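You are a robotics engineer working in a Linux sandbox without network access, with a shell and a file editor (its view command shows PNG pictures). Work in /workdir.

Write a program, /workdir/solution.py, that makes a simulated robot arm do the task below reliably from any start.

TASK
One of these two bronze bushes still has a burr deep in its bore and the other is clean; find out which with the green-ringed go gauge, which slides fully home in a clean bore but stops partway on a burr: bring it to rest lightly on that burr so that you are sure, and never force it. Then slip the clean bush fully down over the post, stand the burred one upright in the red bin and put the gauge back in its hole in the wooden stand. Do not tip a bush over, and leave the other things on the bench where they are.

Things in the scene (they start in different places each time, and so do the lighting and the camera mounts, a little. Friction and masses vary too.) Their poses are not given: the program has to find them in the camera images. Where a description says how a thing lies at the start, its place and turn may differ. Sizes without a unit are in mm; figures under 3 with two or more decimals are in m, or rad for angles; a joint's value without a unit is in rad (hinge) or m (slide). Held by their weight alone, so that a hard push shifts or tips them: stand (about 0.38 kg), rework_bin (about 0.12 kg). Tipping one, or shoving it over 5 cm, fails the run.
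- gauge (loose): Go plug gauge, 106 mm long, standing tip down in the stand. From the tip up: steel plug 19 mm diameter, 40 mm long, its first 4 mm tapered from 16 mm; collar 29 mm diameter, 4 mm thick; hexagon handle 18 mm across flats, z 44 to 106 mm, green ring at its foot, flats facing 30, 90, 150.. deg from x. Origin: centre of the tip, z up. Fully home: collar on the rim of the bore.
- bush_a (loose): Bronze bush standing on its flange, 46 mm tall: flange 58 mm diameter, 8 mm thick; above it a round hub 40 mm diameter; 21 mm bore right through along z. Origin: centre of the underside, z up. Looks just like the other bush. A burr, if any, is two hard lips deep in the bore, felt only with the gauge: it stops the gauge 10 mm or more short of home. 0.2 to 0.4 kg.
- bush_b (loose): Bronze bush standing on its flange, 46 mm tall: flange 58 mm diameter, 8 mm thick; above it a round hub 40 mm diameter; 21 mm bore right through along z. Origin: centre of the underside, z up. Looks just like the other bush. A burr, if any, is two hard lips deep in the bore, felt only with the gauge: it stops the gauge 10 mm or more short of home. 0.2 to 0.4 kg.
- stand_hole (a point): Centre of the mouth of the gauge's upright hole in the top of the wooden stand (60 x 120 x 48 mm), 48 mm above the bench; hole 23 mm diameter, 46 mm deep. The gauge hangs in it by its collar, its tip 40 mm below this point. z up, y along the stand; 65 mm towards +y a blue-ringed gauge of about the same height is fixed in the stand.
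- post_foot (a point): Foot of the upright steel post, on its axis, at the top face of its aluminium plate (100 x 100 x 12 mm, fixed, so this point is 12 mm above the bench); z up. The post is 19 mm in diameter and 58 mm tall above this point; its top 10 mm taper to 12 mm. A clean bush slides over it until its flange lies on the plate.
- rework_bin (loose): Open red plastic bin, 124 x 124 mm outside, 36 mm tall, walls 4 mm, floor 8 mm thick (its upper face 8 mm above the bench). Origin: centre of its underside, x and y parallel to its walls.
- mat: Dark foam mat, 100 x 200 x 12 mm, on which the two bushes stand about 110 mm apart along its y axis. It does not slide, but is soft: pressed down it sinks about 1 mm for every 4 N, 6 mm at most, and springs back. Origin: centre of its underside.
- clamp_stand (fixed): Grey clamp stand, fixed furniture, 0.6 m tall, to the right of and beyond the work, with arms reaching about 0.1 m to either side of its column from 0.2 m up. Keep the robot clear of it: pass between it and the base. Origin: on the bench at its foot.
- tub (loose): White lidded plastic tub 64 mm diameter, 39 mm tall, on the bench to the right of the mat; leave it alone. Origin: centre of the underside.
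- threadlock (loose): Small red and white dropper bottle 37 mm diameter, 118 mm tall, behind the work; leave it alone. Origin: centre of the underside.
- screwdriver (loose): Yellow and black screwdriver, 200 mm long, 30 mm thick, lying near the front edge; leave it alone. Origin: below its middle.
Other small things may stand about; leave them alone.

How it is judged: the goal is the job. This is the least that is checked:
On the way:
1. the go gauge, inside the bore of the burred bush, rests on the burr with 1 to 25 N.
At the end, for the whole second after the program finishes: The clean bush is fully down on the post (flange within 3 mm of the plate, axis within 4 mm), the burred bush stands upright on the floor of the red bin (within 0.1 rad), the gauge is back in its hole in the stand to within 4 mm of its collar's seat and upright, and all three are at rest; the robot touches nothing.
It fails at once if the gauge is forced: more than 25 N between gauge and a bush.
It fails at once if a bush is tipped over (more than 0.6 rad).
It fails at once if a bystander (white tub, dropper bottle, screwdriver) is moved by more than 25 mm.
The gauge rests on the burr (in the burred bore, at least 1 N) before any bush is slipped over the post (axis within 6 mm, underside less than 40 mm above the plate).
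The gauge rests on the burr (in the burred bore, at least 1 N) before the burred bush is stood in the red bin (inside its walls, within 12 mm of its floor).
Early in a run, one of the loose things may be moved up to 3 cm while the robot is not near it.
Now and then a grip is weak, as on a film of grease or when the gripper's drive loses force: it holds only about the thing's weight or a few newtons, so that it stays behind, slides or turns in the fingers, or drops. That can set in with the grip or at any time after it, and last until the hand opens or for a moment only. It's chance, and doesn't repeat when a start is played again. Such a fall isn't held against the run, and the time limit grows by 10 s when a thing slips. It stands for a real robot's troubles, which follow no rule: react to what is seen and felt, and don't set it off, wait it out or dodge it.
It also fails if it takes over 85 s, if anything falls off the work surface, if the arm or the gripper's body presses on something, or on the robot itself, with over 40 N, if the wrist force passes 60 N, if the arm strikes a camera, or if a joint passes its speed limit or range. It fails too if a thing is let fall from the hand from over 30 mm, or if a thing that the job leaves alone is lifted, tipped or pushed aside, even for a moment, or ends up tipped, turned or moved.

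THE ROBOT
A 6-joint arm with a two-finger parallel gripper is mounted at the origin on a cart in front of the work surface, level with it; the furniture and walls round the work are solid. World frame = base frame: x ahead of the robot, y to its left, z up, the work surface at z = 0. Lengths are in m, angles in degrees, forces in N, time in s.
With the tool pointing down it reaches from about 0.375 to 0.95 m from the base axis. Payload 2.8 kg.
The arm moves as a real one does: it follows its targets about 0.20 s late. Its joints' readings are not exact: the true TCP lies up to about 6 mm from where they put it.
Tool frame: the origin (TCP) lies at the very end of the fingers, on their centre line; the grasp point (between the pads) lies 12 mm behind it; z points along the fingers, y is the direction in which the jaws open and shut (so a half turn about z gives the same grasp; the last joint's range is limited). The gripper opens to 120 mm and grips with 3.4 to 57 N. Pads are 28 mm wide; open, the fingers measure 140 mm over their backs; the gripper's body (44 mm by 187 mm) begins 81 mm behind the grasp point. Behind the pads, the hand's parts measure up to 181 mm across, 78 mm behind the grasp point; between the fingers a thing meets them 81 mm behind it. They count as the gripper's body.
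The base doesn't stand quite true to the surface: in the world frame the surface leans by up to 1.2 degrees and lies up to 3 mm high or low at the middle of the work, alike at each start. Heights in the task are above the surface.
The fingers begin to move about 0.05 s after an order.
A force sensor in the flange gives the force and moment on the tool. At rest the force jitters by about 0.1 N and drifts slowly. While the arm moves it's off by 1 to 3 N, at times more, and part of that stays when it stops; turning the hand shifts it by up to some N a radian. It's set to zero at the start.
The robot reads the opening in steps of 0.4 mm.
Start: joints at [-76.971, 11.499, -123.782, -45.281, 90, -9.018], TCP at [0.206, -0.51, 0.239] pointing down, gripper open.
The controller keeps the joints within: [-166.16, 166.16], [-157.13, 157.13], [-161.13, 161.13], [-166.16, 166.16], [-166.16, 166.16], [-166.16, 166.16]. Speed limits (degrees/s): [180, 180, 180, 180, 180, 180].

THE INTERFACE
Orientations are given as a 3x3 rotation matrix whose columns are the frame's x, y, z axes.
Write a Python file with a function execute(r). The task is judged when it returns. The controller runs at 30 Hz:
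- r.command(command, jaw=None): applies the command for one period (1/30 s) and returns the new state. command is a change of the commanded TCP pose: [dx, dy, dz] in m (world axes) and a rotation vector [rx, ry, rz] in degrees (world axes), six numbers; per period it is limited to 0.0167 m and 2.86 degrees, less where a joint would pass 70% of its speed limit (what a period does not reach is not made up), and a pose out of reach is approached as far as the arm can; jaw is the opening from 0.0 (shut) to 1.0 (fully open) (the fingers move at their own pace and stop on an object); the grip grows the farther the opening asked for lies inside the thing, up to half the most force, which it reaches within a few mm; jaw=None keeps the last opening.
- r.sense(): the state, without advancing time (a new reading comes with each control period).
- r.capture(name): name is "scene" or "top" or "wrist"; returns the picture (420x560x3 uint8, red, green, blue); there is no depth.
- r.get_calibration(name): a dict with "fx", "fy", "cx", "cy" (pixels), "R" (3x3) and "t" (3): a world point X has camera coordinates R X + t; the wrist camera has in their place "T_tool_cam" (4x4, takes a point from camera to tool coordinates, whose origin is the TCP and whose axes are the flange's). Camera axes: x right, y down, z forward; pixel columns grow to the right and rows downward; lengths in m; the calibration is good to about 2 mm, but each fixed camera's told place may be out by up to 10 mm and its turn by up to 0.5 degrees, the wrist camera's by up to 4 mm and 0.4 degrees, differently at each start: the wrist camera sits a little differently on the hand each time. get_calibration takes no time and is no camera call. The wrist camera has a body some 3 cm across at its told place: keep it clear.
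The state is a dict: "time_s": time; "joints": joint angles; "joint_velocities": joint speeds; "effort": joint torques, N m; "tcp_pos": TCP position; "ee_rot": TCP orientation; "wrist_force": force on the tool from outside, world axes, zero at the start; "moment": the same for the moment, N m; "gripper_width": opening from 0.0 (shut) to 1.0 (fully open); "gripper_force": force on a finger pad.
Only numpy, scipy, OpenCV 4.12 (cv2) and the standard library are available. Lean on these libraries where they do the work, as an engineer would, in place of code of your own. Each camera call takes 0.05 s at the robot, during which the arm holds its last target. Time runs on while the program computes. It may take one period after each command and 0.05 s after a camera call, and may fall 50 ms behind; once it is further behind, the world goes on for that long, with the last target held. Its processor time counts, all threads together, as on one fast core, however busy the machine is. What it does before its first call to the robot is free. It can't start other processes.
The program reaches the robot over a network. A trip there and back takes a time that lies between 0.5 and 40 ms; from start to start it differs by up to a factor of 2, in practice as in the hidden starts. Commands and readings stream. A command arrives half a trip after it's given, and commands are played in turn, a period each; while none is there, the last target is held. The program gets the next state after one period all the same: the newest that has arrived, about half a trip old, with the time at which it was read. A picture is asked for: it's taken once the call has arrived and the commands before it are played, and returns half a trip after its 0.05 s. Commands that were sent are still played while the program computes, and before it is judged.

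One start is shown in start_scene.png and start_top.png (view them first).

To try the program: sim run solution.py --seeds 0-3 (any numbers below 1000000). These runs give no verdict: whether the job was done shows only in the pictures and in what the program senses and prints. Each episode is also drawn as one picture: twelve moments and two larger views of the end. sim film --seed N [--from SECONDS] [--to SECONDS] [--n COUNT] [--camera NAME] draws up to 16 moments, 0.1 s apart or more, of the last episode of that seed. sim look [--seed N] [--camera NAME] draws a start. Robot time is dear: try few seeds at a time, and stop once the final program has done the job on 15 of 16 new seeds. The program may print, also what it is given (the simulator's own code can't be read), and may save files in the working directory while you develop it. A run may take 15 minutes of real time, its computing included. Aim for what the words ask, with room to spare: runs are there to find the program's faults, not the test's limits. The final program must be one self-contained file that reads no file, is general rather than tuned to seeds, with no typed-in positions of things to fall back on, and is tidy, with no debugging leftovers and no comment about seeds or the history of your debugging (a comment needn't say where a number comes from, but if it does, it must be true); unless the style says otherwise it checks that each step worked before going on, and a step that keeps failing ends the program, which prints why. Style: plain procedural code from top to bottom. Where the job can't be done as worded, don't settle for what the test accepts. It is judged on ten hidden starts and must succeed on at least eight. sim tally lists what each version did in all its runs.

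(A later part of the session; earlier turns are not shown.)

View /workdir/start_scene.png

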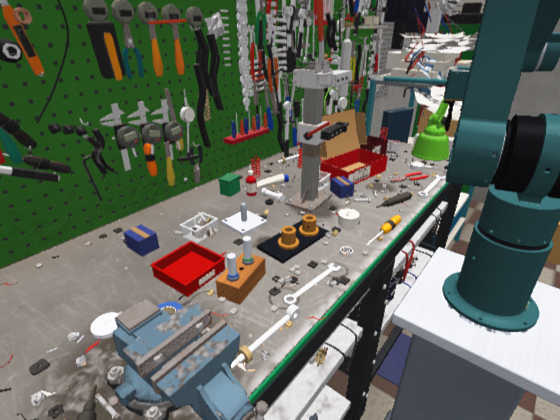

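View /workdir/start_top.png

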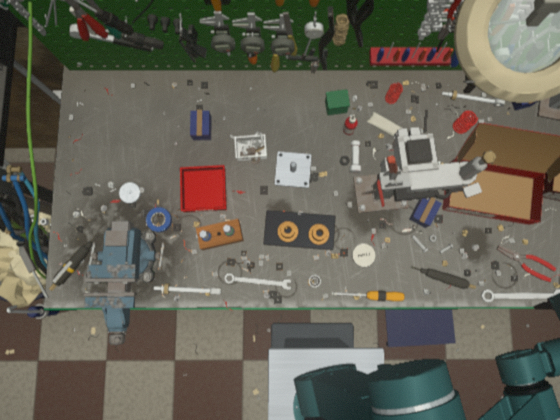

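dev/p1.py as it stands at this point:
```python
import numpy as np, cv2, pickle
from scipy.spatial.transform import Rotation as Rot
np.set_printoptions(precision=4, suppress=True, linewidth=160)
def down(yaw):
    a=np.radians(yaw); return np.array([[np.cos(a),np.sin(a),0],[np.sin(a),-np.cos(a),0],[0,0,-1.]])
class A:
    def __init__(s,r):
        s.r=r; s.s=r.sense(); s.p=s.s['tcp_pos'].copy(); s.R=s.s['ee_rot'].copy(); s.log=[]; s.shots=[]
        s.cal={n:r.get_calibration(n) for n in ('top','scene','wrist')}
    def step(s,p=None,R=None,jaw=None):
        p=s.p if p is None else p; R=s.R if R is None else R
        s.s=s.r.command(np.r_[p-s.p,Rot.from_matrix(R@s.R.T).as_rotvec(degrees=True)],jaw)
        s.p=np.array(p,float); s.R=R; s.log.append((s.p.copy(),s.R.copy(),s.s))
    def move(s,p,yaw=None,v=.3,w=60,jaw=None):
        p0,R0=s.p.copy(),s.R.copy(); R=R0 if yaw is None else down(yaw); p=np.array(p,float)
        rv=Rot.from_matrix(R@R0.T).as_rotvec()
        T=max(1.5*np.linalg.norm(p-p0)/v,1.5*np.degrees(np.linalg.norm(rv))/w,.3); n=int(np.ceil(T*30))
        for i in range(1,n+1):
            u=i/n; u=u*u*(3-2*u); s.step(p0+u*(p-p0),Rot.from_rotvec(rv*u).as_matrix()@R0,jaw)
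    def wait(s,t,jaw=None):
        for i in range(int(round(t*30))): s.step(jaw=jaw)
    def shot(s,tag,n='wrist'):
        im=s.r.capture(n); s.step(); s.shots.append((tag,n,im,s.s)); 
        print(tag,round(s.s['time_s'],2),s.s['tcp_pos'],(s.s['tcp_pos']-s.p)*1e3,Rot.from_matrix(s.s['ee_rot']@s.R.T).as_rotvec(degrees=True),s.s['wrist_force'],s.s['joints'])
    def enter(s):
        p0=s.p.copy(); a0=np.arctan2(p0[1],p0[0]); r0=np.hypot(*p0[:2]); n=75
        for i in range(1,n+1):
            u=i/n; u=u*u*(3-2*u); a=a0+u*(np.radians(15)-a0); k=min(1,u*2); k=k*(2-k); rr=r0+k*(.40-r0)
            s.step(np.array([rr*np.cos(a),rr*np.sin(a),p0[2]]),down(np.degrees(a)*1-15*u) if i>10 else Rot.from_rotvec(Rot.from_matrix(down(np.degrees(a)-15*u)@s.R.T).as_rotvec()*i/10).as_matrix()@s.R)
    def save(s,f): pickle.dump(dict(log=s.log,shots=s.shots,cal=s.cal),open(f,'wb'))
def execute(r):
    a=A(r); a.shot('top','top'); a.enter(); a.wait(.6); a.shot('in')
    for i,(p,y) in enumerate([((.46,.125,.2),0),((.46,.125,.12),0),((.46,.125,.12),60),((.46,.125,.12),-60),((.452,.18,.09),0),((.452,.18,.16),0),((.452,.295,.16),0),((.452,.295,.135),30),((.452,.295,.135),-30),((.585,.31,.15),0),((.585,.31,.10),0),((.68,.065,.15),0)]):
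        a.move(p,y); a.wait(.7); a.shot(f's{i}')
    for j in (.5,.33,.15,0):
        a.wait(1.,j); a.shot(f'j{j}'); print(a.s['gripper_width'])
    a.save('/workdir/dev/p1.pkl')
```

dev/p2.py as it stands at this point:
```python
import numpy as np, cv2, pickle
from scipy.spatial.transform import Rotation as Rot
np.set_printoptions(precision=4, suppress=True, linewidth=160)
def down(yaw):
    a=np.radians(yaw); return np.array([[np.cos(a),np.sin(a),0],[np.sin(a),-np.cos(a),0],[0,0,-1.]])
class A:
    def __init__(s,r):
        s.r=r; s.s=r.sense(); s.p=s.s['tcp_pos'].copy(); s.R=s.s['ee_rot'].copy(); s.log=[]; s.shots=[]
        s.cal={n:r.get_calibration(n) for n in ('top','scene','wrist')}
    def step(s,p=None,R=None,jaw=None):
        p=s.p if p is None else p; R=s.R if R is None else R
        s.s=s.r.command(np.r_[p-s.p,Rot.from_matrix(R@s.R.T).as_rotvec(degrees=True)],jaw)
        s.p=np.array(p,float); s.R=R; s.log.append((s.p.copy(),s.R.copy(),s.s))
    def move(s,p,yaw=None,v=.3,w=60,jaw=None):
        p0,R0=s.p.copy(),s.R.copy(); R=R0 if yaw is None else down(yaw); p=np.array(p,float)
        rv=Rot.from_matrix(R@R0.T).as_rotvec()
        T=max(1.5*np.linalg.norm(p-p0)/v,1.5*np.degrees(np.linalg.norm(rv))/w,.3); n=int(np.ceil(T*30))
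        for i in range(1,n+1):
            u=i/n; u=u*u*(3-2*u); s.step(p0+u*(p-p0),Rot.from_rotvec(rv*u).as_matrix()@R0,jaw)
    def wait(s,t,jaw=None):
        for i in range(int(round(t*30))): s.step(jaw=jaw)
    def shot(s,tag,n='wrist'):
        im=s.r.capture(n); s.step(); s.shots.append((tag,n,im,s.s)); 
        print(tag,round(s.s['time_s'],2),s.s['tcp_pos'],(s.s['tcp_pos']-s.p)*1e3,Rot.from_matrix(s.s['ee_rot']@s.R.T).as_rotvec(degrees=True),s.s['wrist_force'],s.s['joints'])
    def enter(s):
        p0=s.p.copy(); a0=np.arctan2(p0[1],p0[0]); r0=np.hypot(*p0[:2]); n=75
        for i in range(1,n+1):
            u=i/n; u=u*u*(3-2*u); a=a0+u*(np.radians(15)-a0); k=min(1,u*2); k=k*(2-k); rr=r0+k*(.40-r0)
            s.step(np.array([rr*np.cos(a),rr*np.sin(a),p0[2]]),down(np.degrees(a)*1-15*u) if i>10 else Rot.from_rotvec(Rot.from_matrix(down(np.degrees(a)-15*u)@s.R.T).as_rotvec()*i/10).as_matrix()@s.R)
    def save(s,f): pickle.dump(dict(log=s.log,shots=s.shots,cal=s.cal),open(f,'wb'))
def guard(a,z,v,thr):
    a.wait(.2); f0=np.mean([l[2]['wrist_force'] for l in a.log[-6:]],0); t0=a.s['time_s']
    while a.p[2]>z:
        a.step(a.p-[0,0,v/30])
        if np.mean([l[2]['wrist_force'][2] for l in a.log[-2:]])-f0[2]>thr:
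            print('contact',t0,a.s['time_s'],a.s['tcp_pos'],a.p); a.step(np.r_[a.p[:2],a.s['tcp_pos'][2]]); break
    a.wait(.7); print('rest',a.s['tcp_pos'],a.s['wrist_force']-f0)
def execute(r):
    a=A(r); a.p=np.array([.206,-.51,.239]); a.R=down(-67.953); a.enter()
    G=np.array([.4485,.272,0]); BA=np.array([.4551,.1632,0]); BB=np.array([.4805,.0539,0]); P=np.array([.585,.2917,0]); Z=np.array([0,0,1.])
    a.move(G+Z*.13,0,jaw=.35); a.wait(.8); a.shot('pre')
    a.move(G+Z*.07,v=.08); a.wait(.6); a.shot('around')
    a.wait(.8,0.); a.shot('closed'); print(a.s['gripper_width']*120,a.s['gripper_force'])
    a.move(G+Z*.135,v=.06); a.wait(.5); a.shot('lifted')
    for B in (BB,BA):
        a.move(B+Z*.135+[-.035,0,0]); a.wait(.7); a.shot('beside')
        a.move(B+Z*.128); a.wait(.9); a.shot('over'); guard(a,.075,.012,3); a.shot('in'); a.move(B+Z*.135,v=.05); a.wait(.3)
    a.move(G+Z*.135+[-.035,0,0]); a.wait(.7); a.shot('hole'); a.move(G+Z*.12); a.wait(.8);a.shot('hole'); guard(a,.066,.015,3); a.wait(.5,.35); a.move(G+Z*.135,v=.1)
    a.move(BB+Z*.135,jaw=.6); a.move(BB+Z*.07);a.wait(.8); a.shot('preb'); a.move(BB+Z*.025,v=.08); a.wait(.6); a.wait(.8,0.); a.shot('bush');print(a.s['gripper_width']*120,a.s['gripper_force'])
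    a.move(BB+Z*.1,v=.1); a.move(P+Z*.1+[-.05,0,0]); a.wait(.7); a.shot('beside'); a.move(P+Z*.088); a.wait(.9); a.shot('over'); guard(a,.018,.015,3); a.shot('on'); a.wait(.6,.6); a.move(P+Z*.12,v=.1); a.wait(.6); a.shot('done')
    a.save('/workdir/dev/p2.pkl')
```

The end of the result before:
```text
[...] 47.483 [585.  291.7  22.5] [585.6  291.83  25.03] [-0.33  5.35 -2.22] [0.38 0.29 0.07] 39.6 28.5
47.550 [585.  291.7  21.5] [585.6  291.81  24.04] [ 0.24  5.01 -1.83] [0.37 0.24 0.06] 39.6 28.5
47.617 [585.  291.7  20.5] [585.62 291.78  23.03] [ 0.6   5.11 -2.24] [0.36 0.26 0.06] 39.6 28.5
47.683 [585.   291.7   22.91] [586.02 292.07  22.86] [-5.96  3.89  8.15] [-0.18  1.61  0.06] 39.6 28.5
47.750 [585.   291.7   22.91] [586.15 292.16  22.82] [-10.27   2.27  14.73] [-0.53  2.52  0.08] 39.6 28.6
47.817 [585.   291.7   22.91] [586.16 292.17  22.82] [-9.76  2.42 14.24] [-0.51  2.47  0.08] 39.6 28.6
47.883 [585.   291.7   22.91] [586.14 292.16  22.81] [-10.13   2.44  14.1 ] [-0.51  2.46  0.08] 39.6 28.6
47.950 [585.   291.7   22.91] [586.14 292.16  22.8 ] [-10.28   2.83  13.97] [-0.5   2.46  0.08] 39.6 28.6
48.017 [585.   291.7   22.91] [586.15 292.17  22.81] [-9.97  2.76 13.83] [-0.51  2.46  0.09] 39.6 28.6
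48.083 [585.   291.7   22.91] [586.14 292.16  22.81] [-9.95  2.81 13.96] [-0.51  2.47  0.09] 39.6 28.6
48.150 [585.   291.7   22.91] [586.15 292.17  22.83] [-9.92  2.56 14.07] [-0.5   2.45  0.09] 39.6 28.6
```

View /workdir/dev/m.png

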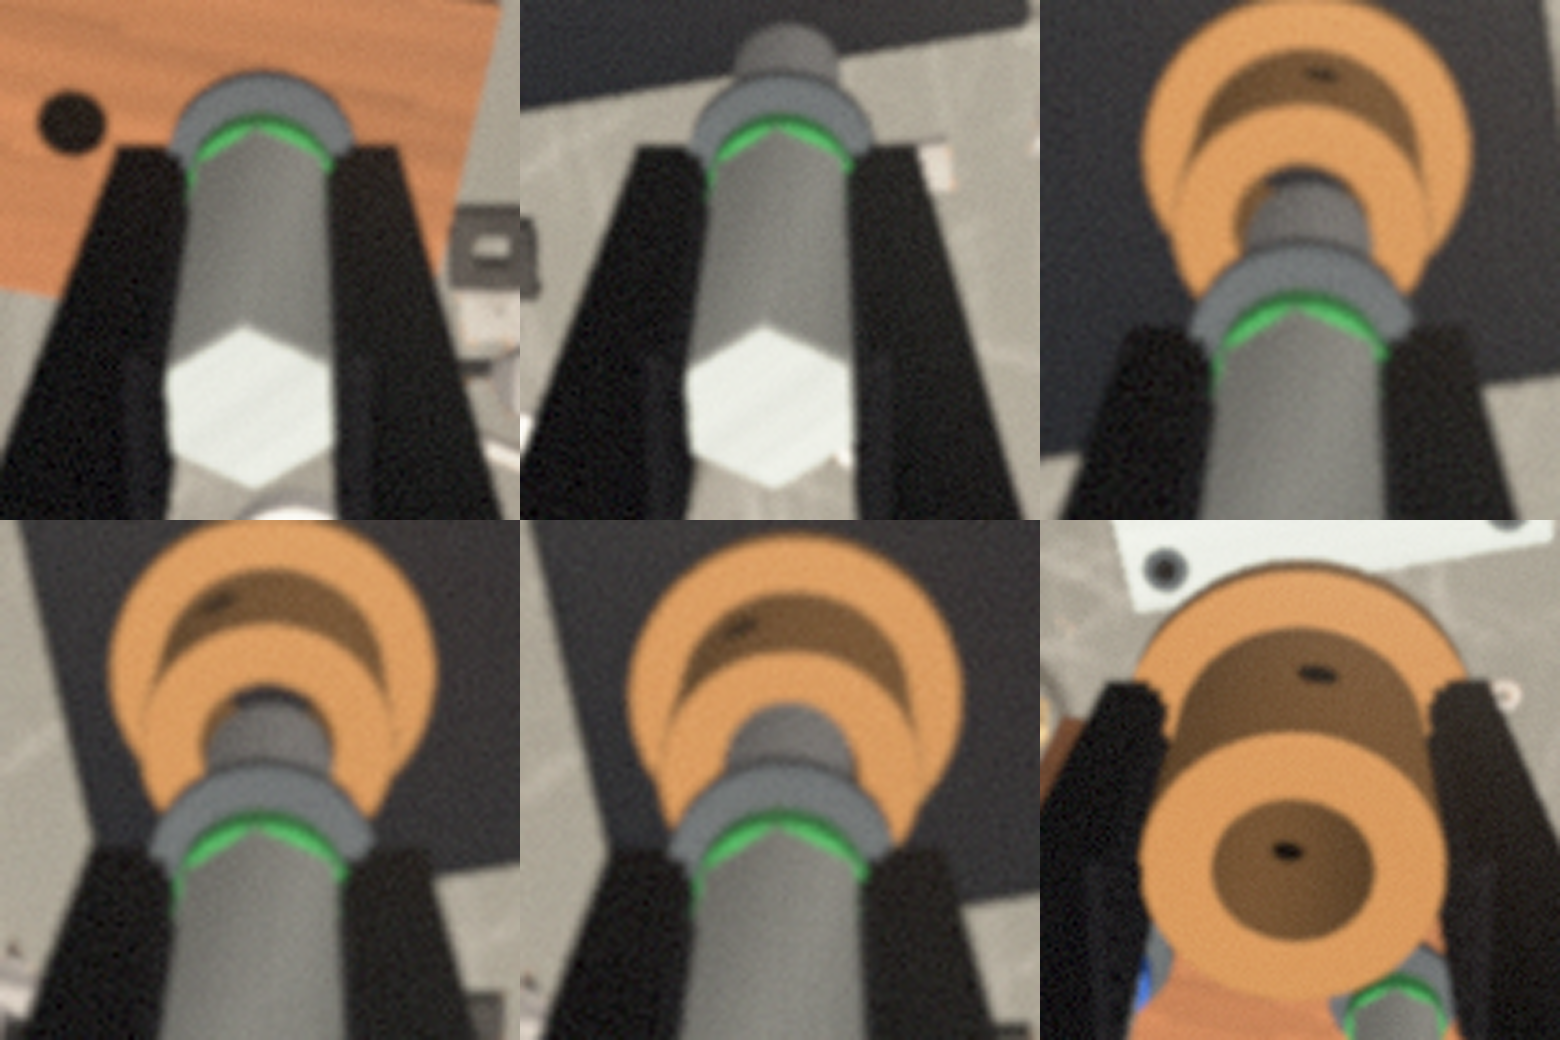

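```bash
cd /workdir; cat > solution.py <<'E'
"""Find the burred bush with the go gauge, then put the gauge and both bushes away.

Poses are 4x4 matrices in the bench frame (z = 0 on the work surface), which is
measured at the start together with the wrist camera's mount.  Lengths are in m.
"""
from types import SimpleNamespace

import cv2
import numpy as np
from scipy.interpolate import CubicSpline
from scipy.optimize import least_squares

cv2.setNumThreads(1)
inv, norm = np.linalg.inv, np.linalg.norm

MM = 0.001
PERIOD = 1 / 30
TRIES = 4
FULL_OPENING = 120 * MM

BUSH_HEIGHT, MAT_HEIGHT, BIN_FLOOR, BIN_HEIGHT = 46 * MM, 12 * MM, 8 * MM, 36 * MM
PLATE_HEIGHT, POST_LENGTH, STAND_HEIGHT = 12 * MM, 58 * MM, 48 * MM
PLUG_LENGTH, GAUGE_LENGTH, BLUE_GAUGE_OFFSET = 40 * MM, 106 * MM, 65 * MM

WORK_CENTRE, WORK_REACH = (0.58, 0.17), 0.30   # window searched in the top picture
PASSAGE_RADIUS = 0.39                          # keeps the hand inside the clamp stand
HOVER = 25 * MM                                # a carried thing waits this far above a mouth
TOUCH_FORCE, BUMP_FORCE = 3.0, 15.0            # N: ends an insertion; ends a free move
FIRM_GRIP = 18.0                               # N on a pad
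SLIP = 2.5 * MM                                # a shift in the fingers that counts as a slip

arm = SimpleNamespace()
things = {}                                    # name -> last known pose


class Failed(Exception):
    """A step keeps failing, so the program ends."""


class Dropped(Exception):
    """The carried thing has left the fingers."""


# ---------------------------------------------------------------- geometry

def pose_of(position=(0, 0, 0), turn=(0, 0, 0)):
    pose = np.eye(4)
    pose[:3, :3] = cv2.Rodrigues(np.array(turn, float))[0]
    pose[:3, 3] = position
    return pose


def turn_of(pose):
    return cv2.Rodrigues(np.ascontiguousarray(pose[:3, :3]))[0].ravel()


def upright(xy, z, yaw=0.0):
    return pose_of((xy[0], xy[1], z), (0, 0, yaw))


def up(height):
    return pose_of((0, 0, height))


def yaw_of(pose):
    return np.arctan2(pose[1, 0], pose[0, 0])


def lean_of(pose):
    return np.arccos(min(1.0, pose[2, 2]))


def apart(a, b):
    return norm(a[:2, 3] - b[:2, 3])


def moved(pose, points):
    return points @ pose[:3, :3].T + pose[:3, 3]


DOWN = pose_of(turn=(np.pi, 0, 0))             # the tool pointing down


# ---------------------------------------------------------------- models (drawn in mm)

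def circle(radius, z, count=32):
    angle = np.arange(count) * 2 * np.pi / count
    return np.c_[radius * np.cos(angle), radius * np.sin(angle), np.full(count, z)] * MM


def box(half_x, half_y, z):
    return np.array([(half_x, half_y, z), (-half_x, half_y, z),
                     (-half_x, -half_y, z), (half_x, -half_y, z)]) * MM


def rim(corners, channel, per_side=1):
    """Edge samples (x, y, z, tangent, channel) of an outline that is brighter on its left."""
    sides = np.roll(corners, -1, 0) - corners
    shares = np.linspace(0.15, 0.85, per_side) if per_side > 1 else [0.5]
    points = np.vstack([corners + share * sides for share in shares])
    tangents = np.tile(sides / norm(sides, axis=1)[:, None], (len(shares), 1))
    return np.c_[points, tangents, np.full(len(points), channel)]


ORANGE, WHITE, RED, GREEN = range(4)
HEXAGON = circle(9 / np.cos(np.pi / 6), 106, 6)

# layers: (outline, value per channel), painted in turn into a template for the rough search
# edges:  samples for the fine fit;  period: the turn after which the thing looks the same
# grip:   where the fingertips go, the width they meet and the opening to approach with
BUSH = SimpleNamespace(
    channels=[ORANGE], margin=7 * MM, period=0,
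    layers=[(circle(29, 8), 190), *[(circle(20, z), 100) for z in range(8, 46, 6)],
            (circle(20, 46), 190), (circle(10.5, 46), 80)],
    edges=np.vstack([rim(circle(10.5, 46, 40)[::-1], ORANGE), rim(circle(20, 46, 56), ORANGE),
                     rim(circle(29, 8, 56), ORANGE)]),
    solids=[np.vstack([circle(30, 0), circle(30, 8)]), np.vstack([circle(21, 8), circle(21, 46)])],
    grip_z=20 * MM, grip_width=40 * MM, opening=58 * MM, radius=29 * MM, height=BUSH_HEIGHT)
GAUGE = SimpleNamespace(
    channels=[WHITE, GREEN], margin=2 * MM, period=np.pi / 3,
    layers=[(circle(14.5, 44), (20, 0)), (circle(11.5, 48), (0, 150)),
            *[(circle(9.3, z), (20, 0)) for z in range(48, 106, 4)], (HEXAGON, (130, 0))],
    edges=np.vstack([rim(HEXAGON, WHITE, 6), rim(circle(11, 48, 48), GREEN)]),
    solids=[np.vstack([circle(10.5, 0), circle(10.5, 106)]), np.vstack([circle(15.5, 40), circle(15.5, 44)])],
    grip_z=68 * MM, grip_width=18 * MM, opening=38 * MM, radius=15 * MM, height=GAUGE_LENGTH)
PLATE = SimpleNamespace(
    channels=[WHITE], margin=12 * MM, period=np.pi / 2,
    layers=[(box(50, 50, 12), 100), *[(circle(9.5, z), 0) for z in range(12, 66, 6)]],
    edges=rim(box(50, 50, 12), WHITE, 16))
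STAND = SimpleNamespace(
    channels=[ORANGE], margin=12 * MM, period=np.pi,
    layers=[*[(box(30, 60, z), 80) for z in range(0, 48, 8)], (box(30, 60, 48), 160)],
    edges=rim(box(30, 60, 48), ORANGE, 16))
BIN = SimpleNamespace(
    channels=[RED], margin=12 * MM, period=np.pi / 2,
    layers=[(box(62, 62, 36), 150)],
    edges=rim(box(62, 62, 36), RED, 16))
MODELS = {"near bush": BUSH, "far bush": BUSH, "gauge": GAUGE, "plate": PLATE, "stand": STAND, "bin": BIN}
BUSHES = ("near bush", "far bush")


# ---------------------------------------------------------------- vision

def make_view(picture, calibration, camera):
    """A picture split into the models' colour channels; camera is its pose on the bench."""
    red, green, blue = cv2.split(picture.astype(np.float32))
    channels = [np.minimum(red + green - 2 * blue, 4 * (green - blue)).clip(0),
                np.minimum(np.minimum(red, green), blue),
                (red - np.maximum(green, blue) - 2 * (green - blue).clip(0)).clip(0),
                (2 * green - red - blue).clip(0) * (green > red)]
    return SimpleNamespace(channels=channels, camera=camera, hidden=np.zeros(red.shape, np.uint8),
                           focal=np.array([calibration["fx"], calibration["fy"]]),
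                           centre=np.array([calibration["cx"], calibration["cy"]]))


def project(view, pose, points):
    local = moved(inv(view.camera) @ pose, points)
    return local[:, :2] / local[:, 2:] * view.focal + view.centre


def point_at(view, pixel, z):
    ray = view.camera[:3, :3] @ np.r_[(pixel - view.centre) / view.focal, 1]
    return view.camera[:3, 3] + ray * (z - view.camera[2, 3]) / ray[2]


def hide(view, pose, solids):
    for solid in solids:
        cv2.fillConvexPoly(view.hidden, cv2.convexHull(project(view, pose, solid).round().astype(np.int32)), 1)


def search(view, model, near, reach, yaws, count):
    """Template matching: the likeliest upright poses within reach of `near`, best first."""
    top = model.layers[-1][0][0, 2]
    image = cv2.merge([view.channels[channel] for channel in model.channels])
    anchor = project(view, near, np.array([(0, 0, top)]))[0]
    scale = view.focal[0] / (inv(view.camera) @ near @ up(top))[2, 3]
    span = int(reach * scale)
    if scale < 0 or not (0 <= anchor[0] < image.shape[1] and 0 <= anchor[1] < image.shape[0]):
        return []
    scores = []
    for yaw in yaws:
        pose = upright(near[:2, 3], near[2, 3], yaw)
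        outlines = [project(view, pose, outline) for outline, _ in model.layers]
        low = np.vstack(outlines).min(0) - model.margin * scale
        size = np.ceil(np.vstack(outlines).max(0) + model.margin * scale - low).astype(int)
        template = np.zeros((size[1], size[0], len(model.channels)), np.uint8)
        for outline, (_, value) in zip(outlines, model.layers):
            cv2.fillPoly(template, [((outline - low) * 16).round().astype(np.int32)], value, cv2.LINE_AA, 4)
        window = cv2.warpAffine(image, np.c_[np.eye(2), span - low], tuple(size + 2 * span),
                                borderMode=cv2.BORDER_REPLICATE)
        template = template.astype(np.float32)
        contrast = cv2.matchTemplate(window, template, cv2.TM_CCOEFF).clip(0) / template.var() / template.size
        scores.append(cv2.matchTemplate(window, template, cv2.TM_CCOEFF_NORMED) * np.minimum(1, 2 * contrast))
    best, best_yaw = np.max(scores, 0), np.argmax(scores, 0)
    found = []
    for _ in range(count):
        _, score, _, (column, row) = cv2.minMaxLoc(best)
        if score < 0.25:
            break
        place = point_at(view, anchor + (column - span, row - span), near[2, 3] + top)
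        found.append(upright(place, near[2, 3], yaws[best_yaw[row, column]]))
        cv2.circle(best, (column, row), int(20 * MM * scale), 0, -1)
    return found


def match_edges(view, model, pose, reach):
    """Look `reach` pixels either side of each visible edge sample for the strongest step."""
    edges = model.edges
    pixels = project(view, pose, edges[:, :3])
    along = project(view, pose, edges[:, :3] + 0.1 * MM * edges[:, 3:6]) - pixels
    along /= norm(along, axis=1)[:, None]
    outward = np.c_[-along[:, 1], along[:, 0]]
    offsets = np.arange(-reach - 1, reach + 1.1, 0.5)
    grid = (pixels[:, None, None] + offsets[:, None, None] * outward[:, None, None]
            + np.array([-1, 0, 1])[:, None] * along[:, None, None]).astype(np.float32)
    profile = np.zeros((len(edges), len(offsets)))
    for channel in np.unique(edges[:, 6]).astype(int):
        rows = edges[:, 6] == channel
        samples = cv2.remap(view.channels[channel], grid[rows].reshape(rows.sum(), -1, 2), None, cv2.INTER_LINEAR)
        profile[rows] = samples.reshape(rows.sum(), -1, 3).mean(2)
    drop = profile[:, :-4] - profile[:, 4:]
    peak = drop.argmax(1)
    inner = peak.clip(1, drop.shape[1] - 2)
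    before, at, after = (drop[np.arange(len(edges)), inner + k] for k in (-1, 0, 1))
    offset = offsets[inner + 2] + 0.25 * (before - after) / np.minimum(before - 2 * at + after, -1e-6)
    visible = cv2.remap(view.hidden, pixels[None].astype(np.float32), None, cv2.INTER_NEAREST, borderValue=1)[0] == 0
    good = visible & (peak == inner) & (at > 14)
    return SimpleNamespace(points=edges[good, :3], outward=outward[good], visible=visible.sum(),
                           pixels=(pixels + outward * offset[:, None])[good])


def edge_errors(view, pose, matches):
    return ((project(view, pose, matches.points) - matches.pixels) * matches.outward).sum(1)


def fit(view, model, guess, spread, pivot=0.0):
    """Fit the model's edges; returns the pose and the share of visible edges that agree with it.

    spread: how far the pose may be from the guess (x, y, z and three turns, in the thing's
    own axes about the point at height `pivot`); zero holds a coordinate fixed.
    """
    spread = np.array(spread, float)
    free = np.flatnonzero(spread)

    def pose_for(x):
        change = np.zeros(6)
        change[free] = x[:-1] * spread[free]
        return guess @ up(pivot) @ pose_of(change[:3], change[3:]) @ up(-pivot)

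    def errors(x):                             # x[-1]: how much blur swells bright areas
        return np.r_[edge_errors(view, pose_for(x), matches) + 0.1 * x[-1], 0.5 * x]

    def loss(z):                               # robust for the edges, plain squares for the priors
        rho = np.array([np.log1p(z), 1 / (1 + z), 0 * z])
        rho[0, -len(x):], rho[1, -len(x):] = z[-len(x):], 1
        return rho

    x = np.zeros(len(free) + 1)
    for reach in (6, 3, 2):
        matches = match_edges(view, model, pose_for(x), reach)
        if len(matches.points) < 12:
            return guess, 0.0
        x = least_squares(errors, x, loss=loss, f_scale=0.17 * reach, diff_step=None, ftol=2e-3, max_nfev=10).x
    agreeing = (np.abs(errors(x)[:-len(x)]) < 0.6).sum()
    return pose_for(x), agreeing / max(matches.visible, len(model.edges) / 2)
E
cat > dev/t1.py <<'E'
import sys,pickle,time; sys.path.insert(0,'/workdir')
from solution import *
np.set_printoptions(precision=2, suppress=True, linewidth=160)
d=pickle.load(open('dev/p1.pkl','rb')); c=d['cal']['top']; T=np.eye(4); T[:3,:3]=c['R']; T[:3,3]=c['t']
import glob
ims=[d['shots'][0][2]]+[cv2.imread(f)[:,:,::-1] for f in sorted(glob.glob('dev/tops/*.png'))]
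out=[]
for im in ims:
    v=make_view(im,c,inv(T)); o=im[:,:,::-1].copy(); t=time.time()
    for m,z,n in((BUSH,.012,2),(PLATE,0,1),(STAND,0,1),(BIN,0,1)):
        for p in search(v,m,upright(WORK_CENTRE,z),WORK_REACH,np.arange(0,m.period or .01,np.pi/16),n):
            cv2.polylines(o,[project(v,p,m.layers[-1][0] if m is not PLATE else m.layers[0][0]).round().astype(np.int32)],True,(255,0,255))
    out.append(o[100:290,150:400]); 
print(time.time()-t)
while len(out)%6: out.append(out[0]*0)
cv2.imwrite('dev/m.png',np.vstack([np.hstack(out[i:i+6]) for i in range(0,len(out),6)]))
E
mkdir -p dev/tops; for s in $(seq 10 38); do f=$(sim look --seed $s --camera top | sed 's/picture: //'); mv $f dev/tops/$s.png; done; python3 dev/t1.py
```

View /workdir/dev/m.png

```text
0.12648272514343262
```

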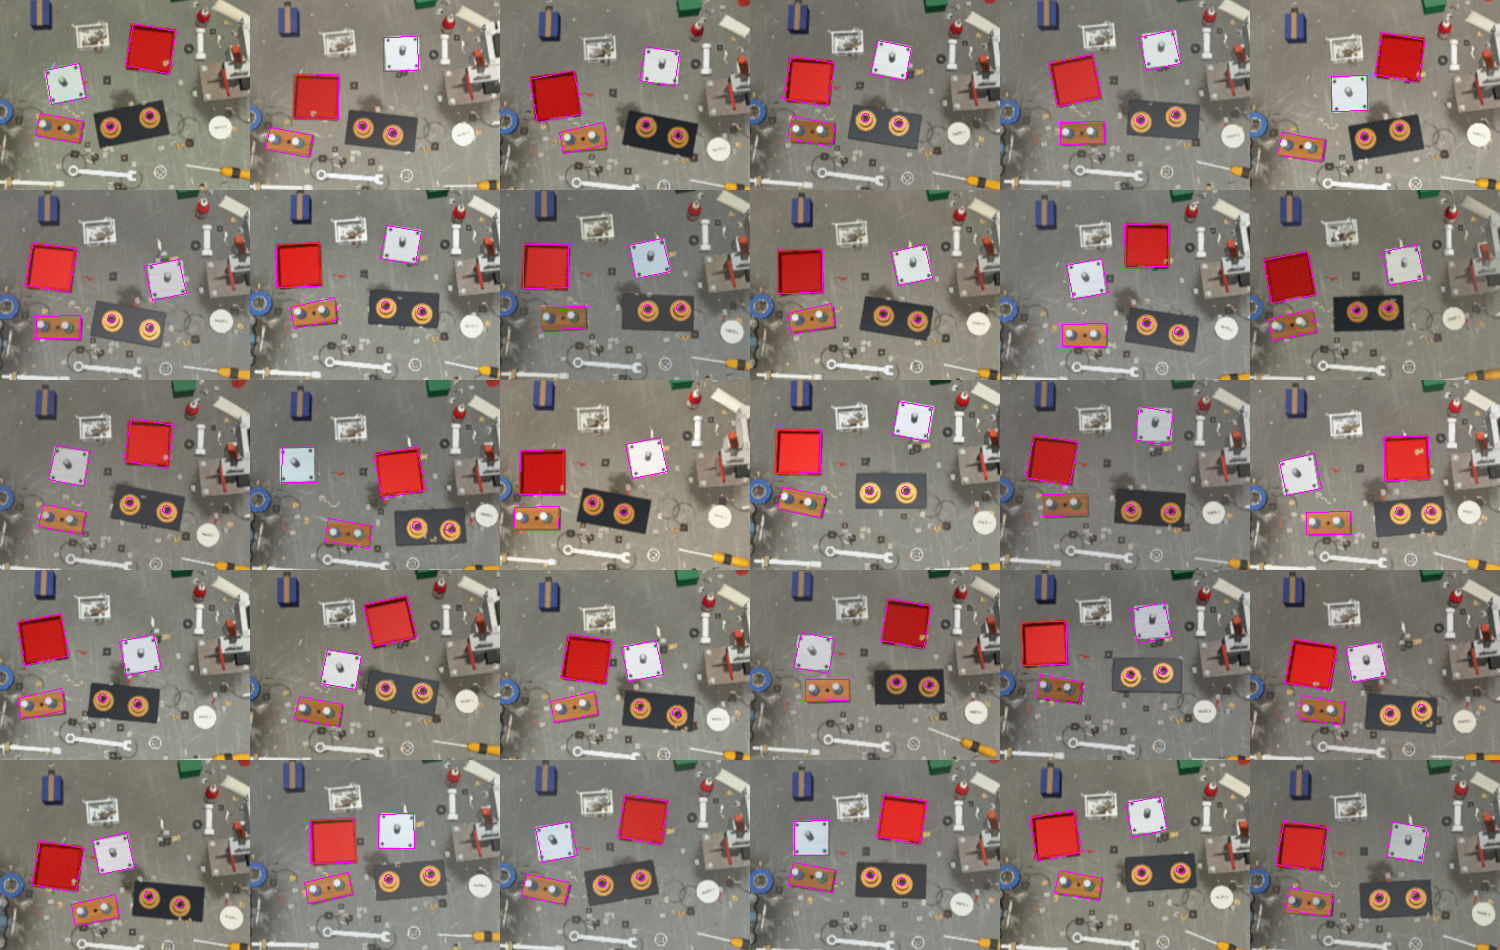

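```bash
cd /workdir; cat >> solution.py <<'E'


def locate(view, name, reach=45 * MM, height_spread=1.5 * MM):
    """Find a standing thing near where it was last seen and note its pose; None if it is not there."""
    model, near = MODELS[name], things[name]
    if model is BUSH:
        yaws = [0.0]
    elif model is GAUGE:
        yaws = np.radians([-20, 0, 20])
    else:
        yaws = yaw_of(near) + np.radians([-16, -8, 0, 8, 16])
    spread = [5 * MM, 5 * MM, height_spread, 0, 0, 0.2 if model.period else 0]
    twins = [things[other] for other in BUSHES if model is BUSH and other != name]
    for guess in search(view, model, near, reach, yaws, 3):
        if all(apart(guess, twin) > 35 * MM for twin in twins):
            pose, share = fit(view, model, guess, spread)
            if share > 0.5:
                things[name] = pose
                return pose
    return None


def locate_roughly():
    """First places of everything, from the top camera."""
    calibration = arm.robot.get_calibration("top")
    to_camera = np.eye(4)
    to_camera[:3, :3], to_camera[:3, 3] = calibration["R"], calibration["t"]
    view = make_view(arm.robot.capture("top"), calibration, inv(to_camera))
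    for name in ("plate", "stand", "bin"):
        yaws = np.arange(0, MODELS[name].period, np.pi / 16)
        found = search(view, MODELS[name], upright(WORK_CENTRE, 0), WORK_REACH, yaws, 1)
        if not found:
            raise Failed(f"the {name} is not in the top picture")
        things[name] = found[0]
    found = search(view, BUSH, upright(WORK_CENTRE, MAT_HEIGHT), WORK_REACH, [0.0], 4)
    found = [pose for pose in found if apart(pose, things["stand"]) > 70 * MM][:2]
    if len(found) < 2:
        raise Failed("the two bushes are not in the top picture")
    things.update(zip(BUSHES, sorted(found, key=lambda pose: apart(pose, things["stand"]))))


def calibrate(views):
    """Fit the wrist camera's mount and the bench plane to views taken at different turns of the hand."""
    sightings, anchors = [], []
    for view in views:
        for name in (*BUSHES, "plate", "stand"):
            before = things[name]
            pose = locate(view, name, 55 * MM, 8 * MM)
            if pose is None:
                continue
            known = [i for i, (other, _) in enumerate(anchors) if other == name and apart(pose, before) < 14 * MM]
            if not known:
                anchors.append((name, upright(pose[:2, 3], MAT_HEIGHT * (name in BUSHES), yaw_of(pose))))
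            sightings.append((view, known[-1] if known else len(anchors) - 1, match_edges(view, MODELS[name], pose, 2)))
    if len(sightings) < len(anchors) + 2:
        return False
    middle = upright(np.mean([pose[:2, 3] for _, pose in anchors], 0), 0)
    spread = np.r_[[2.5 * MM] * 2, 1 * MM, [0.004] * 3, 6 * MM, 0.02, 0.02, 0.1,
                   np.tile([20 * MM, 20 * MM, 0.5 * MM, 0.1], len(anchors))]

    def unpack(x):
        x = x * spread
        bench = middle @ pose_of((0, 0, x[6]), (x[7], x[8], 0)) @ inv(middle)
        poses = [pose @ pose_of(d[:3], (0, 0, d[3] * (name not in BUSHES)))
                 for (name, pose), d in zip(anchors, x[10:].reshape(-1, 4))]
        return pose_of(x[:3], x[3:6]), bench, poses, x[9]

    def errors(x):
        shift, bench, poses, swell = unpack(x)
        for view in views:
            view.camera = view.tool @ arm.mount @ shift
        return np.concatenate([edge_errors(view, bench @ poses[i], matches) + swell
                               for view, i, matches in sightings] + [x])

    x = np.zeros(len(spread))
    for scale in (2.0, 0.4):
        x = least_squares(errors, x, loss=robust_loss(len(x)), f_scale=scale, ftol=2e-3, max_nfev=8).x
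    if np.median(np.abs(errors(x))) > 0.5:
        return False
    shift, bench, poses, _ = unpack(x)
    arm.mount, arm.bench, arm.target = arm.mount @ shift, arm.bench @ bench, inv(bench) @ arm.target
    things.update((name, pose) for (name, _), pose in zip(anchors, poses))
    return True
E
python3 - <<'E'
s=open('/workdir/solution.py').read()
a=s.index("    def loss(z):"); b=s.index("    x = np.zeros(len(free) + 1)")
s=s[:a]+s[b:]
s=s.replace("loss=loss, f_scale=0.17 * reach, diff_step=None,","loss=robust_loss(len(x)), f_scale=0.17 * reach,")
s=s.replace("def fit(view",'''def robust_loss(priors):
    """Cauchy loss for the edge errors and plain squares for the `priors` entries after them."""
    def loss(z):
        rho = np.array([np.log1p(z), 1 / (1 + z), np.zeros_like(z)])
        rho[0, -priors:], rho[1, -priors:] = z[-priors:], 1
        return rho
    return loss


def fit(view''')
open('/workdir/solution.py','w').write(s)
E
cat > dev/t2.py <<'E'
import sys,pickle,time; sys.path.insert(0,'/workdir')
from solution import *
import solution as S
np.set_printoptions(precision=2, suppress=True, linewidth=160)
d=pickle.load(open('dev/p1.pkl','rb')); K=d['cal']['wrist']
class R:
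    def get_calibration(s,n): return d['cal'][n]
    def capture(s,n): return d['shots'][0][2]
arm.robot=R(); locate_roughly(); T0=dict(things)
def V(sh):
    s=sh[3]; T=np.eye(4); T[:3,:3]=s['ee_rot']; T[:3,3]=s['tcp_pos']; T=inv(arm.bench)@T
    v=make_view(sh[2],K,T@arm.mount); v.tool=T; return v
for idx in ((2,4,5),(4,5),(2,9,10),(2,4,5,8)):
    things.update(T0); arm.mount=K['T_tool_cam']; arm.bench=np.eye(4); arm.target=np.eye(4)
    t=time.time(); ok=calibrate([V(d['shots'][i]) for i in idx]); 
    print(idx,ok,round(time.time()-t,2),(arm.mount-K['T_tool_cam'])[:3,3]*1e3,np.degrees(turn_of(inv(K['T_tool_cam'])@arm.mount)),np.degrees(turn_of(arm.bench)),moved(arm.bench,np.array([.5,.17,0]))*1e3)
things['gauge']=things['stand']@up(.008); T1=dict(things)
d2=pickle.load(open('dev/p2.pkl','rb'))
of=S.fit
def f2(*a,**k):
    o=of(*a,**k); global sc; sc=o[1]; return o
S.fit=f2
for n in ('near bush','far bush','plate','stand','bin','gauge'):
  for i,sh in enumerate(d['shots'][1:14]+d2['shots'][:3]):
    things.update(T1); t=time.time(); sc=None; p=locate(V(sh),n,.07 if n=='gauge' else .045)
    if sc is not None: print(n,sh[0],None if p is None else (p[:3,3]*1e3,np.degrees(yaw_of(p)).round(1)),round(sc,2),round(time.time()-t,3))
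# ring geometry
v=V(d2['shots'][2]); things.update(T1); g=locate(V(d2['shots'][0]),'gauge',.07)
for sh in (d2['shots'][0],d2['shots'][1],d['shots'][9],d['shots'][10],d['shots'][6]):
  v=V(sh); out=[]
  for z in (44,45,46,47,48,49,50,52):
    m=SimpleNamespace(edges=rim(circle(11,z,96),GREEN)); mm=match_edges(v,m,g,3); e=edge_errors(v,g,mm); out.append((z,len(e),np.median(e).round(2),e.std().round(2)))
  print(np.array(out).T)
E
python3 dev/t2.py
```

```text
(2, 4, 5) True 0.4 [2.7  2.95 0.53] [-0.04  0.05 -0.02] [-0.89 -0.61 -0.  ] [500.   170.01  -4.04]
(4, 5) False 0.17 [0. 0. 0.] [0. 0. 0.] [0. 0. 0.] [500. 170.   0.]
(2, 9, 10) True 0.38 [3.45 2.02 0.72] [-0.06  0.29  0.37] [-1.21 -0.32  0.  ] [500.   170.01  -3.61]
(2, 4, 5, 8) True 0.53 [2.14 3.2  0.41] [0.   0.   0.33] [-0.94 -0.6   0.  ] [500.   170.01  -3.28]
near bush in (array([454.87, 162.19,  11.98]), np.float64(0.0)) 0.75 0.015
near bush s0 (array([455.74, 162.24,  12.78]), np.float64(0.0)) 0.78 0.015
near bush s1 (array([455.42, 162.36,  12.72]), np.float64(0.0)) 0.79 0.014
near bush s2 (array([455.56, 162.28,  11.99]), np.float64(0.0)) 0.78 0.014
near bush s3 (array([455.6 , 162.59,  11.89]), np.float64(0.0)) 0.76 0.016
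near bush s4 (array([455.42, 162.6 ,  12.28]), np.float64(0.0)) 0.79 0.014
near bush s5 (array([455.47, 162.41,  12.54]), np.float64(0.0)) 0.79 0.014
near bush s6 (array([455.67, 162.44,  12.49]), np.float64(0.0)) 0.83 0.015
near bush s7 None 0.29 0.016
near bush s8 (array([455.77, 162.48,  12.28]), np.float64(0.0)) 0.82 0.015
near bush pre (array([455.58, 162.32,  12.13]), np.float64(0.0)) 0.84 0.011
near bush around (array([455.34, 162.09,  11.59]), np.float64(0.0)) 0.87 0.016
near bush closed (array([455.35, 162.12,  11.67]), np.float64(0.0)) 0.86 0.017
far bush in (array([480.42,  53.5 ,  10.43]), np.float64(0.0)) 0.61 0.015
far bush s0 (array([480.94,  53.67,  11.2 ]), np.float64(0.0)) 0.8 0.015
far bush s1 (array([480.52,  53.88,  11.21]), np.float64(0.0)) 0.8 0.015
far bush s2 (array([481.15,  53.6 ,  11.86]), np.float64(0.0)) 0.85 0.013
far bush s3 (array([481.02,  54.13,  10.72]), np.float64(0.0)) 0.61 0.016
far bush s4 (array([480.72,  53.5 ,  10.99]), np.float64(0.0)) 0.82 0.014
far bush s5 (array([481.  ,  53.8 ,  12.01]), np.float64(0.0)) 0.83 0.015
far bush s6 (array([480.98,  52.95,  11.21]), np.float64(0.0)) 0.86 0.013
far bush s7 (array([480.72,  51.31,  10.12]), np.float64(0.0)) 0.87 0.014
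far bush s8 (array([481.13,  53.16,  11.25]), np.float64(0.0)) 0.85 0.013
far bush s9 (array([480.96,  52.72,  10.26]), np.float64(0.0)) 0.88 0.016
far bush s11 None 0.15 0.019
far bush pre (array([481.12,  53.43,  11.88]), np.float64(0.0)) 0.86 0.016
plate in (array([583.95, 291.76,  -1.36]), np.float64(10.2)) 1.0 0.032
plate s0 (array([584.29, 292.61,  -2.35]), np.float64(10.3)) 1.0 0.037
plate s1 (array([584.1 , 292.79,  -1.72]), np.float64(10.3)) 0.74 0.052
plate s3 None 0.0 0.056
plate s4 (array([584.56, 292.47,  -1.27]), np.float64(10.3)) 1.0 0.053
plate s5 (array([584.41, 292.49,  -2.52]), np.float64(10.3)) 1.0 0.042
plate s6 (array([584.65, 291.27,  -2.68]), np.float64(10.3)) 1.0 0.038
plate s7 (array([584.84, 290.36,  -2.86]), np.float64(10.3)) 1.0 0.044
plate s8 (array([584.95, 291.86,  -2.46]), np.float64(10.3)) 1.0 0.044
plate s9 (array([584.33, 291.73,  -2.14]), np.float64(10.3)) 1.0 0.036
plate s10 (array([584.01, 291.83,  -2.19]), np.float64(10.3)) 1.0 0.042
plate s11 (array([585.11, 292.11,   0.46]), np.float64(10.3)) 0.56 0.033
plate pre (array([584.85, 291.51,  -2.02]), np.float64(10.3)) 1.0 0.049
plate around (array([584.9 , 291.7 ,  -1.83]), np.float64(10.3)) 1.0 0.067
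plate closed (array([584.92, 291.69,  -1.74]), np.float64(10.3)) 1.0 0.065
stand in (array([454.87, 299.81,  -0.1 ]), np.float64(169.3)) 0.88 0.032
stand s0 (array([455.17, 300.08,   0.3 ]), np.float64(169.3)) 0.83 0.033
stand s1 (array([454.51, 300.49,  -0.02]), np.float64(169.4)) 0.83 0.043
stand s2 (array([455.18, 300.17,   0.39]), np.float64(169.4)) 0.86 0.053
stand s3 None 0.09 0.064
stand s4 (array([454.92, 300.37,   0.53]), np.float64(169.2)) 0.75 0.047
stand s5 (array([454.97, 300.16,   0.17]), np.float64(169.3)) 0.83 0.038
stand s6 (array([454.91, 299.92,  -0.93]), np.float64(169.3)) 0.92 0.033
stand s7 (array([454.88, 299.26,  -1.01]), np.float64(169.2)) 0.86 0.039
stand s8 (array([455.12, 300.43,  -0.58]), np.float64(169.2)) 0.86 0.038
stand s9 (array([454.81, 300.32,  -0.97]), np.float64(169.3)) 0.91 0.033
stand s10 None 0.0 0.065
stand pre (array([454.83, 300.18,  -0.67]), np.float64(169.3)) 0.88 0.038
stand around None 0.0 0.073
stand closed (array([454.88, 300.28,  -0.11]), np.float64(169.3)) 0.78 0.057
bin s2 (array([697.87,  37.89,  -0.04]), np.float64(81.9)) 0.62 0.059
bin s3 None 0.0 0.068
bin s9 (array([697.99,  37.93,   0.09]), np.float64(82.1)) 0.75 0.05
bin s11 (array([700.96,  37.68,   5.58]), np.float64(82.0)) 0.98 0.043
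gauge in (array([448.82, 271.74,   5.22]), np.float64(3.3)) 0.61 0.05
gauge s0 (array([448.72, 272.07,   5.52]), np.float64(-1.1)) 0.56 0.058
gauge s4 None 0.17 0.084
gauge s5 None 0.12 0.083
gauge s6 (array([448.48, 270.22,   5.58]), np.float64(3.3)) 0.67 0.047
gauge s7 (array([448.17, 268.95,   4.69]), np.float64(4.1)) 0.69 0.066
gauge s8 (array([448.33, 271.03,   4.63]), np.float64(3.3)) 0.68 0.047
gauge s9 None 0.17 0.055
gauge pre (array([447.62, 270.48,   3.97]), np.float64(3.9)) 0.71 0.054
gauge around (array([446.28, 270.71,   3.45]), np.float64(3.5)) 0.68 0.098
gauge closed (array([446.59, 270.96,   3.84]), np.float64(2.7)) 0.61 0.097
[[44.   45.   46.   47.   48.   49.   50.   52.  ]
 [64.   64.   63.   62.   61.   61.   59.   57.  ]
 [ 0.91  0.73  0.53  0.36  0.23 -0.04 -0.21 -0.67]
 [ 1.26  1.1   0.91  0.75  0.58  0.43  0.32  0.36]]
[[44.   45.   46.   47.   48.   49.   50.   52.  ]
 [29.   36.   50.   62.   65.   64.   63.   61.  ]
 [ 0.58  0.93  1.07  1.29  0.99  0.77  0.5  -0.13]
 [ 1.56  1.57  1.73  1.61  1.37  1.1   0.83  0.61]]
[[44.   45.   46.   47.   48.   49.   50.   52.  ]
 [39.   58.   57.   57.   56.   56.   55.   54.  ]
 [ 0.89  1.71  1.55  1.4   1.23  0.85  0.79  0.16]
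 [ 1.41  1.45  1.42  1.38  1.34  1.32  1.3   1.29]]
[[44.   45.   46.   47.   48.   49.   50.   52.  ]
 [57.   56.   56.   54.   54.   53.   52.   50.  ]
 [ 0.82  0.72  0.56  0.51  0.3   0.15 -0.2  -0.73]
 [ 1.    0.88  0.85  0.78  0.77  0.77  0.77  0.84]]
[[44.   45.   46.   47.   48.   49.   50.   52.  ]
 [ 8.   10.   12.   17.   21.   26.   31.   36.  ]
 [ 0.61  0.62  0.59  1.18  1.34  1.39  0.96 -0.05]
 [ 1.61  1.7   1.73  1.77  1.7   1.62  1.54  1.18]]
```

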